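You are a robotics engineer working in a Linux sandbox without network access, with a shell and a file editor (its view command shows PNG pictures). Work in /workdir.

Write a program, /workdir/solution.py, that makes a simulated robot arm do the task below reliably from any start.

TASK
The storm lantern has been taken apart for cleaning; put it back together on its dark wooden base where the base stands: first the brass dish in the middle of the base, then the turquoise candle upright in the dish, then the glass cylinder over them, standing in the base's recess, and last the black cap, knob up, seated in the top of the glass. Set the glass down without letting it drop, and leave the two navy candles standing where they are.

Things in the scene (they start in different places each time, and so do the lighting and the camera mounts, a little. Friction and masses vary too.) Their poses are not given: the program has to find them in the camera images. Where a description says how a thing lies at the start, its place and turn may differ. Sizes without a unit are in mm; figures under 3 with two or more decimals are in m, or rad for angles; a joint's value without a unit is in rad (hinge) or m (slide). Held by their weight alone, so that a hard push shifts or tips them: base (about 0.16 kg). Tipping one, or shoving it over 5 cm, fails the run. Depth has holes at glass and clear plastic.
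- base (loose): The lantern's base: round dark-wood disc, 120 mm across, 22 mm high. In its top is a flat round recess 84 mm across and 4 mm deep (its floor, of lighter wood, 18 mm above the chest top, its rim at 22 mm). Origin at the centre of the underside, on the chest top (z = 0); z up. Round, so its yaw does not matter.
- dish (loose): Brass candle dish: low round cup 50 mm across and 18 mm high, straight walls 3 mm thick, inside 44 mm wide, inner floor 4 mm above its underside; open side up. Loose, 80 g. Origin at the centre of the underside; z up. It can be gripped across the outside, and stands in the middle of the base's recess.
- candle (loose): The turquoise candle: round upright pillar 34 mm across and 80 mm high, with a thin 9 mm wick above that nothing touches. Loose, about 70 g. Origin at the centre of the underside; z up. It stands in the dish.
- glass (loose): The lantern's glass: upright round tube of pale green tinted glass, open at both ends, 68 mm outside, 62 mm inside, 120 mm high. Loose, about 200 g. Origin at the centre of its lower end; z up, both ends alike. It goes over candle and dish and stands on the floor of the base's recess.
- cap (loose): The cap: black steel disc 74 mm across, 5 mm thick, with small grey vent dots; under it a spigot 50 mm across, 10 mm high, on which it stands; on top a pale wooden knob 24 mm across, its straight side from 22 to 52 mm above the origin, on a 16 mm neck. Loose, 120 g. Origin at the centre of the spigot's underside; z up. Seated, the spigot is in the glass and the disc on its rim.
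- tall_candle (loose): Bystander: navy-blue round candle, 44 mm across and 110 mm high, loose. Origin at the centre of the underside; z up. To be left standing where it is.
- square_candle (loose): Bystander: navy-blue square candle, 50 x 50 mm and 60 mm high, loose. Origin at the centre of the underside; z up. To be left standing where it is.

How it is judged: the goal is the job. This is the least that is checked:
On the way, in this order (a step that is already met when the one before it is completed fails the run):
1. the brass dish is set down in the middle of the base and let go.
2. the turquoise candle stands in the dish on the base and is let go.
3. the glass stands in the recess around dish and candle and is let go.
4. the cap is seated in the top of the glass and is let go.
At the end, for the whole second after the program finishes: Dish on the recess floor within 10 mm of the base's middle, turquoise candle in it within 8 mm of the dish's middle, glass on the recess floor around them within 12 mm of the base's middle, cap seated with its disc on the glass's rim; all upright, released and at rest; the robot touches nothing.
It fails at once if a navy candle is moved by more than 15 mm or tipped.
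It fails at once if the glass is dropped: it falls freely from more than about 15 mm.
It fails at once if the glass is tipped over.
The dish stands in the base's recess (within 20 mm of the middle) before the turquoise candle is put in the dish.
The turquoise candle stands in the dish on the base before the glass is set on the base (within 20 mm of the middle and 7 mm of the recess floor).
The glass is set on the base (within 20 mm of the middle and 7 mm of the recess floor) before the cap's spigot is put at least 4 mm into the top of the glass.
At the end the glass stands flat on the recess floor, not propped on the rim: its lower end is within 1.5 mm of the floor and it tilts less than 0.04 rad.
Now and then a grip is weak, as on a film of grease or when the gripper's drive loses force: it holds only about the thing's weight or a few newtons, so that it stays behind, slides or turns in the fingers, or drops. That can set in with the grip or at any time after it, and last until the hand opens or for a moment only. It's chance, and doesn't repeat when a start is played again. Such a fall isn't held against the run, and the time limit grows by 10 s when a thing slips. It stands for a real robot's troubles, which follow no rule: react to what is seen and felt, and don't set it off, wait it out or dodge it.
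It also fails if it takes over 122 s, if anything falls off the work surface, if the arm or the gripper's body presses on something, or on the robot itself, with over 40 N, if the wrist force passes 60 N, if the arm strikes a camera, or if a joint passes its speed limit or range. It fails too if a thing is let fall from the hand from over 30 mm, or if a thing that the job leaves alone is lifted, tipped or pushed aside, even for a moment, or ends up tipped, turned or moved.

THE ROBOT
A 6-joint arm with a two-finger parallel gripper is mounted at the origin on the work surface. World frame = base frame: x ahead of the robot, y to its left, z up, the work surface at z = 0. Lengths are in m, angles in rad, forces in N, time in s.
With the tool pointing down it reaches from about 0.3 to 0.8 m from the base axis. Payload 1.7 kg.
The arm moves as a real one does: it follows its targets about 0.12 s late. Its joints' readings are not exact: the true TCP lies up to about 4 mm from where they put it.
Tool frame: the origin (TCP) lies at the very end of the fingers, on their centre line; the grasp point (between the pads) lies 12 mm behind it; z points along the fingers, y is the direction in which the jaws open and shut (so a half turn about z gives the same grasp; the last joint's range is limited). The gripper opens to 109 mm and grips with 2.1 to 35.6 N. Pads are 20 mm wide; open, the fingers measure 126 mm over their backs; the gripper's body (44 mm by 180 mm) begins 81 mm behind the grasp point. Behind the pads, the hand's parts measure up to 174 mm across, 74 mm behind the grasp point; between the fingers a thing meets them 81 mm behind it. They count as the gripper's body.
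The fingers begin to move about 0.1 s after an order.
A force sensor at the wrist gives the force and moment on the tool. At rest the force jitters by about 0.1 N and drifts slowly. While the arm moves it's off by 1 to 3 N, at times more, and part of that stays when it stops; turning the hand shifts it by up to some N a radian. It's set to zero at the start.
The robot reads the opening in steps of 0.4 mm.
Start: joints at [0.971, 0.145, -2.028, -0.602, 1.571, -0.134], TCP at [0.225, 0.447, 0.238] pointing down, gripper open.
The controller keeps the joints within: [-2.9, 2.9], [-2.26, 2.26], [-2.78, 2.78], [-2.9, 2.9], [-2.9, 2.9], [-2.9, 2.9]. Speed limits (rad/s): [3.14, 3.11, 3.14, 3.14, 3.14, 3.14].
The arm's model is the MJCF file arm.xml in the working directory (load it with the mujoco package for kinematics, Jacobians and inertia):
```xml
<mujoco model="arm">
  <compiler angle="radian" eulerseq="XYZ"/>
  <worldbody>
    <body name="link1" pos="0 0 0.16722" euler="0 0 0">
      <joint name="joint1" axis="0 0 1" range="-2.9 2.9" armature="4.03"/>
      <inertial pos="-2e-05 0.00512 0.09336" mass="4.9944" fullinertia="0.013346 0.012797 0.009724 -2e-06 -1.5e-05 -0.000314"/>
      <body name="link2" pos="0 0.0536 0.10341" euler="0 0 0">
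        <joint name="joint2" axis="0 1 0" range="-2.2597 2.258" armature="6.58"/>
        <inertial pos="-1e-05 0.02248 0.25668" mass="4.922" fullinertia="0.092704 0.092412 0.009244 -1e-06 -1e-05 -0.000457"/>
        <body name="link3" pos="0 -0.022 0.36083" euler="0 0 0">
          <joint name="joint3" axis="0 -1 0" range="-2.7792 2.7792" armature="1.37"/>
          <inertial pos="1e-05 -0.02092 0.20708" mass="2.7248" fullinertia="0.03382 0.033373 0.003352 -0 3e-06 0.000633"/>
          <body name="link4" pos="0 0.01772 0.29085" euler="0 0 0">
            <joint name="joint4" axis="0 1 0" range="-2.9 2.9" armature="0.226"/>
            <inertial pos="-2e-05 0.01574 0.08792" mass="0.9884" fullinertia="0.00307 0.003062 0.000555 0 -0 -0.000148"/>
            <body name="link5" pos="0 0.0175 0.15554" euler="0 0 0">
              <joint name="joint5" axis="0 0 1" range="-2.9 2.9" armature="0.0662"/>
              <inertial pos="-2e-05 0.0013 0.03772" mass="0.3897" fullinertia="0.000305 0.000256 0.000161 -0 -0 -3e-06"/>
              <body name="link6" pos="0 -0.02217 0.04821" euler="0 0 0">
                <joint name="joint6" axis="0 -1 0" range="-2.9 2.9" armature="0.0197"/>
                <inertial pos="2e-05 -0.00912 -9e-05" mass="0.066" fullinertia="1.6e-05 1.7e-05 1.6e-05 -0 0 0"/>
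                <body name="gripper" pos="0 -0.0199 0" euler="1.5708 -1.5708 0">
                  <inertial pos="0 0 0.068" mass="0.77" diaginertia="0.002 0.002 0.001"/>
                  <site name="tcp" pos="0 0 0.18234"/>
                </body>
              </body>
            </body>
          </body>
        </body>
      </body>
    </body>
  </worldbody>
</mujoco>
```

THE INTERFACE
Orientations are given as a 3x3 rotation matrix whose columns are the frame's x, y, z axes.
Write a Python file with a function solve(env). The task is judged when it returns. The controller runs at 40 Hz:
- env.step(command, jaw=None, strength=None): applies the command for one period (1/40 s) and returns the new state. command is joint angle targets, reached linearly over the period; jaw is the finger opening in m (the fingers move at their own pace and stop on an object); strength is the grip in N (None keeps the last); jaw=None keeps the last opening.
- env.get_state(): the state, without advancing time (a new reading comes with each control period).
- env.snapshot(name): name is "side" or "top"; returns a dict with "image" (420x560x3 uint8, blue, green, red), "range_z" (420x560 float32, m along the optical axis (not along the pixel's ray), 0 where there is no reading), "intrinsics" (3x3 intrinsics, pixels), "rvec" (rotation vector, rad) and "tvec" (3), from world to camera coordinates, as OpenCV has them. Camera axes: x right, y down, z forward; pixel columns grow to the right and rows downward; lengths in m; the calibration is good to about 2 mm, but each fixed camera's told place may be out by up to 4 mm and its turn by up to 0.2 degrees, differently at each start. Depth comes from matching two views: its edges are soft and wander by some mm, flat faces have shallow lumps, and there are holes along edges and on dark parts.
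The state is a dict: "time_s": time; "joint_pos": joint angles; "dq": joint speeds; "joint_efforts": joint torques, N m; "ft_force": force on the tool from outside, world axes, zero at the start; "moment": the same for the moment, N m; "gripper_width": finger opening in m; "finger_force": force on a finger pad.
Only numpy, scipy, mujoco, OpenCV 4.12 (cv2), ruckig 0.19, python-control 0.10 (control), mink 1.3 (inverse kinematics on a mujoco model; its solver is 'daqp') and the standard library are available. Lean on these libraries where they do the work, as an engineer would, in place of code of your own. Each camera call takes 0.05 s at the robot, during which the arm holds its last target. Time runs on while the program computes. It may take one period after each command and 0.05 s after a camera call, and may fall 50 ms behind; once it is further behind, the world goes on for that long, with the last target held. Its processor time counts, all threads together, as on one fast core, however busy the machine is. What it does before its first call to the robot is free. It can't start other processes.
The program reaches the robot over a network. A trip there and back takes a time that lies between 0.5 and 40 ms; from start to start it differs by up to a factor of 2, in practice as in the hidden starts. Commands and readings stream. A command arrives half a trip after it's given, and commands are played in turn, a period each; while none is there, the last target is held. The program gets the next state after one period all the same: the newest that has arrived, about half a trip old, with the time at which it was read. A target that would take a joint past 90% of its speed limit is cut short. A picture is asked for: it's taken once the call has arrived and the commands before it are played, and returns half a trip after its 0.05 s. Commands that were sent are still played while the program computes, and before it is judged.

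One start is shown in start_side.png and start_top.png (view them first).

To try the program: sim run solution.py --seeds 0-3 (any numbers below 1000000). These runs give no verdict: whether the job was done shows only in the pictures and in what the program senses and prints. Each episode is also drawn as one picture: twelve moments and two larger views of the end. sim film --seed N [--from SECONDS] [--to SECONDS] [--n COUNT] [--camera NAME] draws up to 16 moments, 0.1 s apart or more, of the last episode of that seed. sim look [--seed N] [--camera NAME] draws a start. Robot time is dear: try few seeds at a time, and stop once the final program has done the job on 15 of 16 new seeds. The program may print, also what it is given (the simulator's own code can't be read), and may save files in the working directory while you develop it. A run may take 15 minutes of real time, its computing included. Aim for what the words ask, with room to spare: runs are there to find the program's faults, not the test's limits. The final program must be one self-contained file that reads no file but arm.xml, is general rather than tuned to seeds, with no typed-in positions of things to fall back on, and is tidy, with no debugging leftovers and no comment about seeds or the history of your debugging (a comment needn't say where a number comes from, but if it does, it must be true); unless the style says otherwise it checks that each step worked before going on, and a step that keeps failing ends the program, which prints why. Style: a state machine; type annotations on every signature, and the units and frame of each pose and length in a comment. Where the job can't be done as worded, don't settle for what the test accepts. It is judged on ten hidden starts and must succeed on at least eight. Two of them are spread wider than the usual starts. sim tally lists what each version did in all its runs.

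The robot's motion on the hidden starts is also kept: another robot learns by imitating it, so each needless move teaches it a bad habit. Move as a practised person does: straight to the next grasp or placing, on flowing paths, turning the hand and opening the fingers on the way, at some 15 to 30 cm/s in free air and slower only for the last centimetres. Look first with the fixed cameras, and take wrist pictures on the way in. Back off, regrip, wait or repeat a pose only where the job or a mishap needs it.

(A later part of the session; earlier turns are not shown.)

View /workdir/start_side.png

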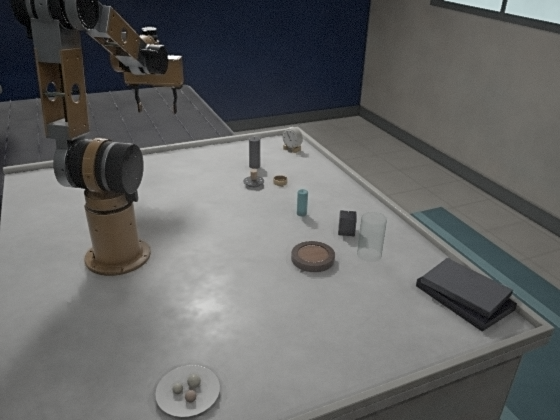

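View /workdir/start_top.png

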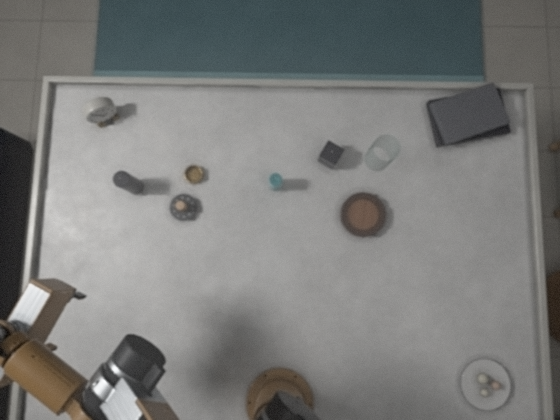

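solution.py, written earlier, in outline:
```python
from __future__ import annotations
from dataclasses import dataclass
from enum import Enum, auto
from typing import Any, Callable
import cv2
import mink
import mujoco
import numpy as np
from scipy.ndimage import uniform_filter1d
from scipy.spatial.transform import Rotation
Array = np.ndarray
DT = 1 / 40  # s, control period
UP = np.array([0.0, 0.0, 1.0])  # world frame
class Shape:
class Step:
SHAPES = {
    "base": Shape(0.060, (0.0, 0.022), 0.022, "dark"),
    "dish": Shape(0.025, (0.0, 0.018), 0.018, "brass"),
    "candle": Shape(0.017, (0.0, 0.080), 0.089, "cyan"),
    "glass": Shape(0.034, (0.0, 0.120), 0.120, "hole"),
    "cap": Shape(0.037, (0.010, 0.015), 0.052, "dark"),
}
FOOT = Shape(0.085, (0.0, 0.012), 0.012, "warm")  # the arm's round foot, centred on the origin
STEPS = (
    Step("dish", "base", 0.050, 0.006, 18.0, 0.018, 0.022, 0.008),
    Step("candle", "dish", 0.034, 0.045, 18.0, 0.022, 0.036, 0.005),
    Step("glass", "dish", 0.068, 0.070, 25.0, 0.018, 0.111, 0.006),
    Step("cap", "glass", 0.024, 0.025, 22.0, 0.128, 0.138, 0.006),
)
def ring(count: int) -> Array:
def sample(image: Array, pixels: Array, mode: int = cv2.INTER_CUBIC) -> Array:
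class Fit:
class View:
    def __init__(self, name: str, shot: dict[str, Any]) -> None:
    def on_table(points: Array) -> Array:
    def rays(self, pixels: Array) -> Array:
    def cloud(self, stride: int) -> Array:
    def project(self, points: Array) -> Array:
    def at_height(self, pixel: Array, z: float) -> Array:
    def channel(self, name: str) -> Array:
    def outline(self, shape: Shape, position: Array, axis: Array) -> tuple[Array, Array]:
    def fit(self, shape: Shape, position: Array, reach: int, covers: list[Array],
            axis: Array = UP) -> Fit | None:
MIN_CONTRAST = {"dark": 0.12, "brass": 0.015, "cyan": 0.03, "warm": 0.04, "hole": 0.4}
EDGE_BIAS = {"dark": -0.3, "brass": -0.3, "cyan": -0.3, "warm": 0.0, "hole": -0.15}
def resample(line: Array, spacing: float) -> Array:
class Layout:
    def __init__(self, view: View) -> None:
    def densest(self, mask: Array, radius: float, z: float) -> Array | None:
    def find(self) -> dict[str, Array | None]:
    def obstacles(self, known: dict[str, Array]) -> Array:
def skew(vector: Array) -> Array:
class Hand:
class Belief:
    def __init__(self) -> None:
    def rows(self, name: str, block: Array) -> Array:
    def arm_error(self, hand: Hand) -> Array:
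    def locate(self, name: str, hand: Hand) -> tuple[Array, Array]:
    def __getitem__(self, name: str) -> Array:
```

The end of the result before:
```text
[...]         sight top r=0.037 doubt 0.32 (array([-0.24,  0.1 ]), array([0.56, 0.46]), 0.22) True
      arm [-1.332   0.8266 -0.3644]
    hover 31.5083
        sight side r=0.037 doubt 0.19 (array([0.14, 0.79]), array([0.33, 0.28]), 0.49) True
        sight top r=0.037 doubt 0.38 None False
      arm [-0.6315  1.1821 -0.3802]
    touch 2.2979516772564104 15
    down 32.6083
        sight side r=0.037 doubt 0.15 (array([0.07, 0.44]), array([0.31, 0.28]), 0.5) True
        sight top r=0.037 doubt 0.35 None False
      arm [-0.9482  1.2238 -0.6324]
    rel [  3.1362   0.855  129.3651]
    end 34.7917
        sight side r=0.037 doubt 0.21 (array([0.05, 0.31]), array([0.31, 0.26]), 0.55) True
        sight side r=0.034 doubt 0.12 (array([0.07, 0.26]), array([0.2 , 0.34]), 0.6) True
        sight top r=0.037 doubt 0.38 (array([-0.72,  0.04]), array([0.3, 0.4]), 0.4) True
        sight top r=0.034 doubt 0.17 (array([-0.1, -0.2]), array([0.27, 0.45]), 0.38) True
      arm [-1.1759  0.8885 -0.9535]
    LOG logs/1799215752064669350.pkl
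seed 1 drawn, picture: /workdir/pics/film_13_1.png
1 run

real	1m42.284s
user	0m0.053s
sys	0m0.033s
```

```bash
cd /workdir; cat > plot.py <<'E'
import sys,pickle,numpy as np,mujoco,glob,matplotlib;matplotlib.use('Agg');import matplotlib.pyplot as plt
f=sys.argv[1] if len(sys.argv)>1 and sys.argv[1]!='-' else sorted(glob.glob('logs/*'))[-1]
log,shots=pickle.load(open(f,'rb'))
m=mujoco.MjModel.from_xml_path('arm.xml');d=mujoco.MjData(m)
def fk(q): d.qpos[:]=q;mujoco.mj_kinematics(m,d);return d.site_xpos[0].copy()
t=np.array([l[3]['time_s'] for l in log]);C=np.array([fk(l[0]) for l in log]);P=np.array([fk(l[3]['joint_pos']) for l in log])
g=lambda k:np.array([l[3][k] for l in log])
a,b=(float(sys.argv[2]),float(sys.argv[3])) if len(sys.argv)>3 else (0,1e3);k=(t>=a)&(t<=b)
fig,ax=plt.subplots(6,1,figsize=(16,14),sharex=True)
ax[0].plot(t[k],C[k,2]*1e3,'.-',t[k],P[k,2]*1e3);ax[0].set_ylabel('z')
v=np.r_[0,np.linalg.norm(np.diff(P,axis=0),axis=1)/np.maximum(np.diff(t),1e-3)];ax[1].plot(t[k],v[k]);ax[1].set_ylabel('speed');ax[1].set_ylim(0,.4)
ax[2].plot(t[k],g('ft_force')[k]);ax[2].set_ylabel('F');ax[3].plot(t[k],g('moment')[k]);ax[3].set_ylabel('M')
ax[4].plot(t[k],g('gripper_width')[k]*1e3,'.-',t[k],g('finger_force')[k]);ax[5].plot(t[k],(C-P)[k]*1e3);ax[5].set_ylim(-3,3)
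for s in shots:
    if a<=s[2]['time_s']<=b: ax[1].axvline(s[2]['time_s'],c='r',lw=.5)
for x in ax:x.grid()
plt.tight_layout();plt.savefig('a.png',dpi=90)
E
python plot.py
```

View /workdir/pics/film_13_1.png

View /workdir/a.png

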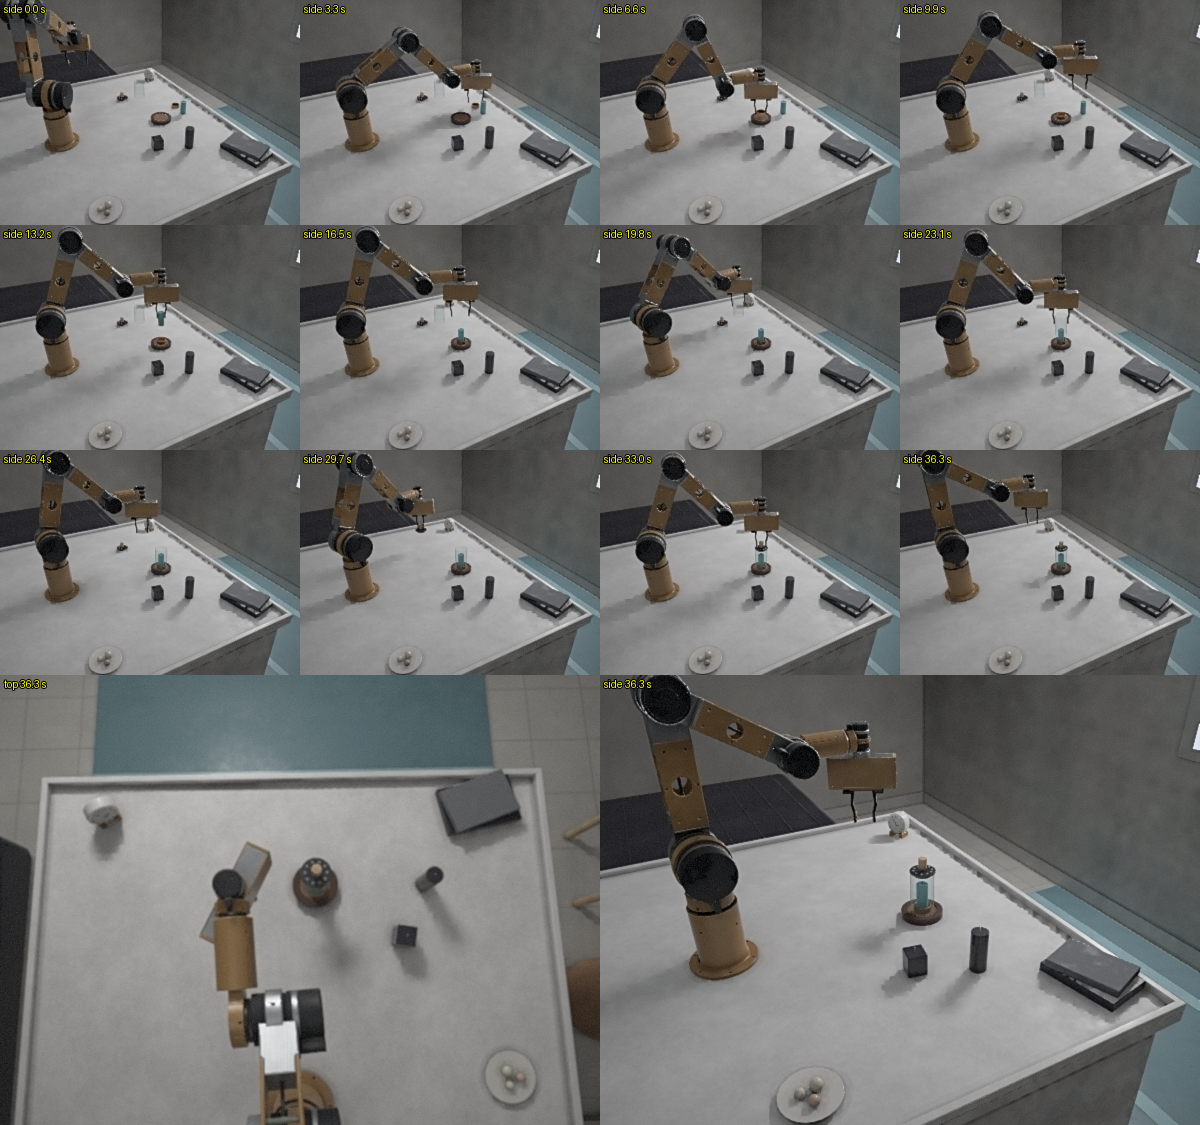

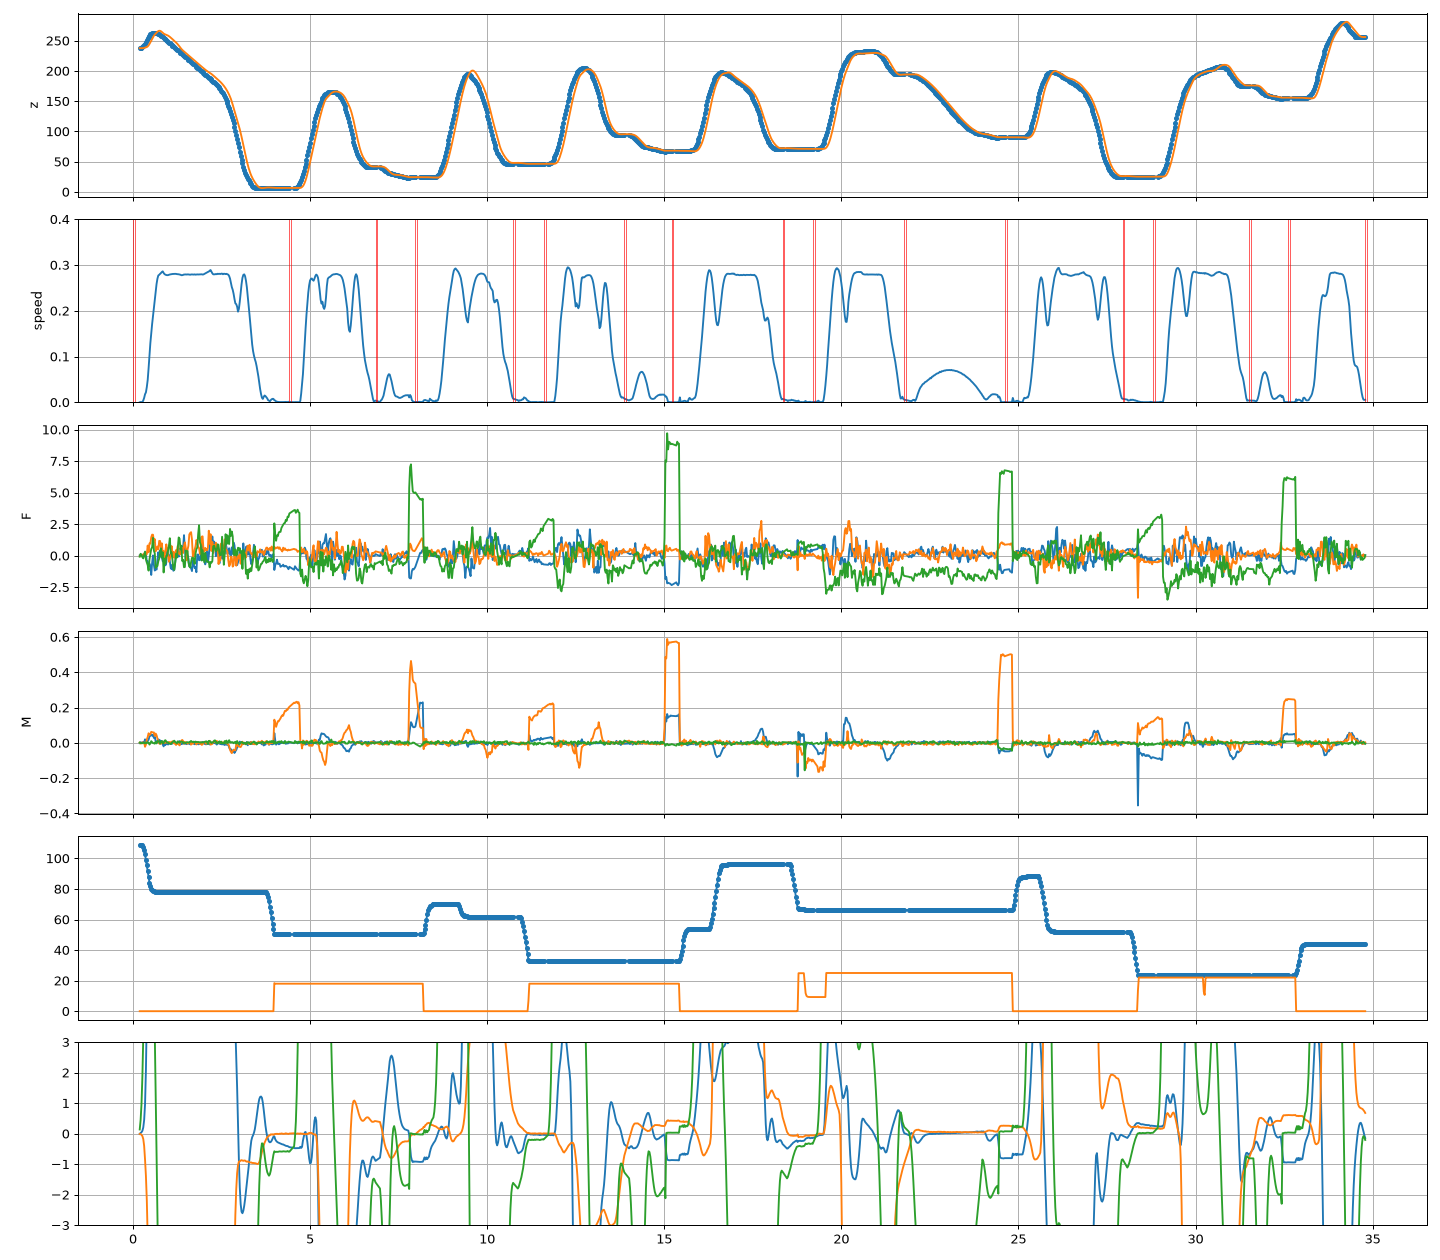

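```bash
cd /workdir; cat > v3.py <<'E'
import pickle,glob,numpy as np,cv2,mujoco
from solution import *
log,shots=pickle.load(open(sorted(glob.glob('logs/*'))[-1],'rb'))
m=mujoco.MjModel.from_xml_path('arm.xml');d=mujoco.MjData(m)
def fk(q): d.qpos[:]=q;mujoco.mj_kinematics(m,d);return d.site_xpos[0].copy()
T=[]
for n,i,a,b,s in shots[2:]:
    if n!='side':continue
    print(a['time_s'],b['time_s'])
    v=View(n,s);u=v.project(fk(a['joint_pos'])-UP*.01).astype(int)
    c=lambda im:cv2.resize(im[u[1]-40:u[1]+40,u[0]-30:u[0]+30],None,fx=4,fy=4,interpolation=cv2.INTER_NEAREST)
    im=c(s['image']);h=c(np.uint8(s['range_z']==0)*255);br=c(np.clip(128+400*v.channel('brass'),0,255).astype('u1'))
    T.append(np.vstack([im,cv2.cvtColor(br if len(T)<4 else h,8)]))
cv2.imwrite('b.png',np.vstack([np.hstack(T[:8]),np.hstack(T[8:16])]))
E
python v3.py; python plot.py - 5.8 9
```

View /workdir/b.png

View /workdir/a.png

```text
4.4167 4.4667
6.85 6.9
7.975 8.0333
10.7333 10.7917
11.5917 11.65
13.875 13.925
15.2083 15.2583
18.3417 18.3917
19.1917 19.25
21.775 21.8333
24.6083 24.6667
27.9417 27.9917
28.8 28.85
31.5083 31.5583
32.6083 32.6667
34.7917 34.85
```

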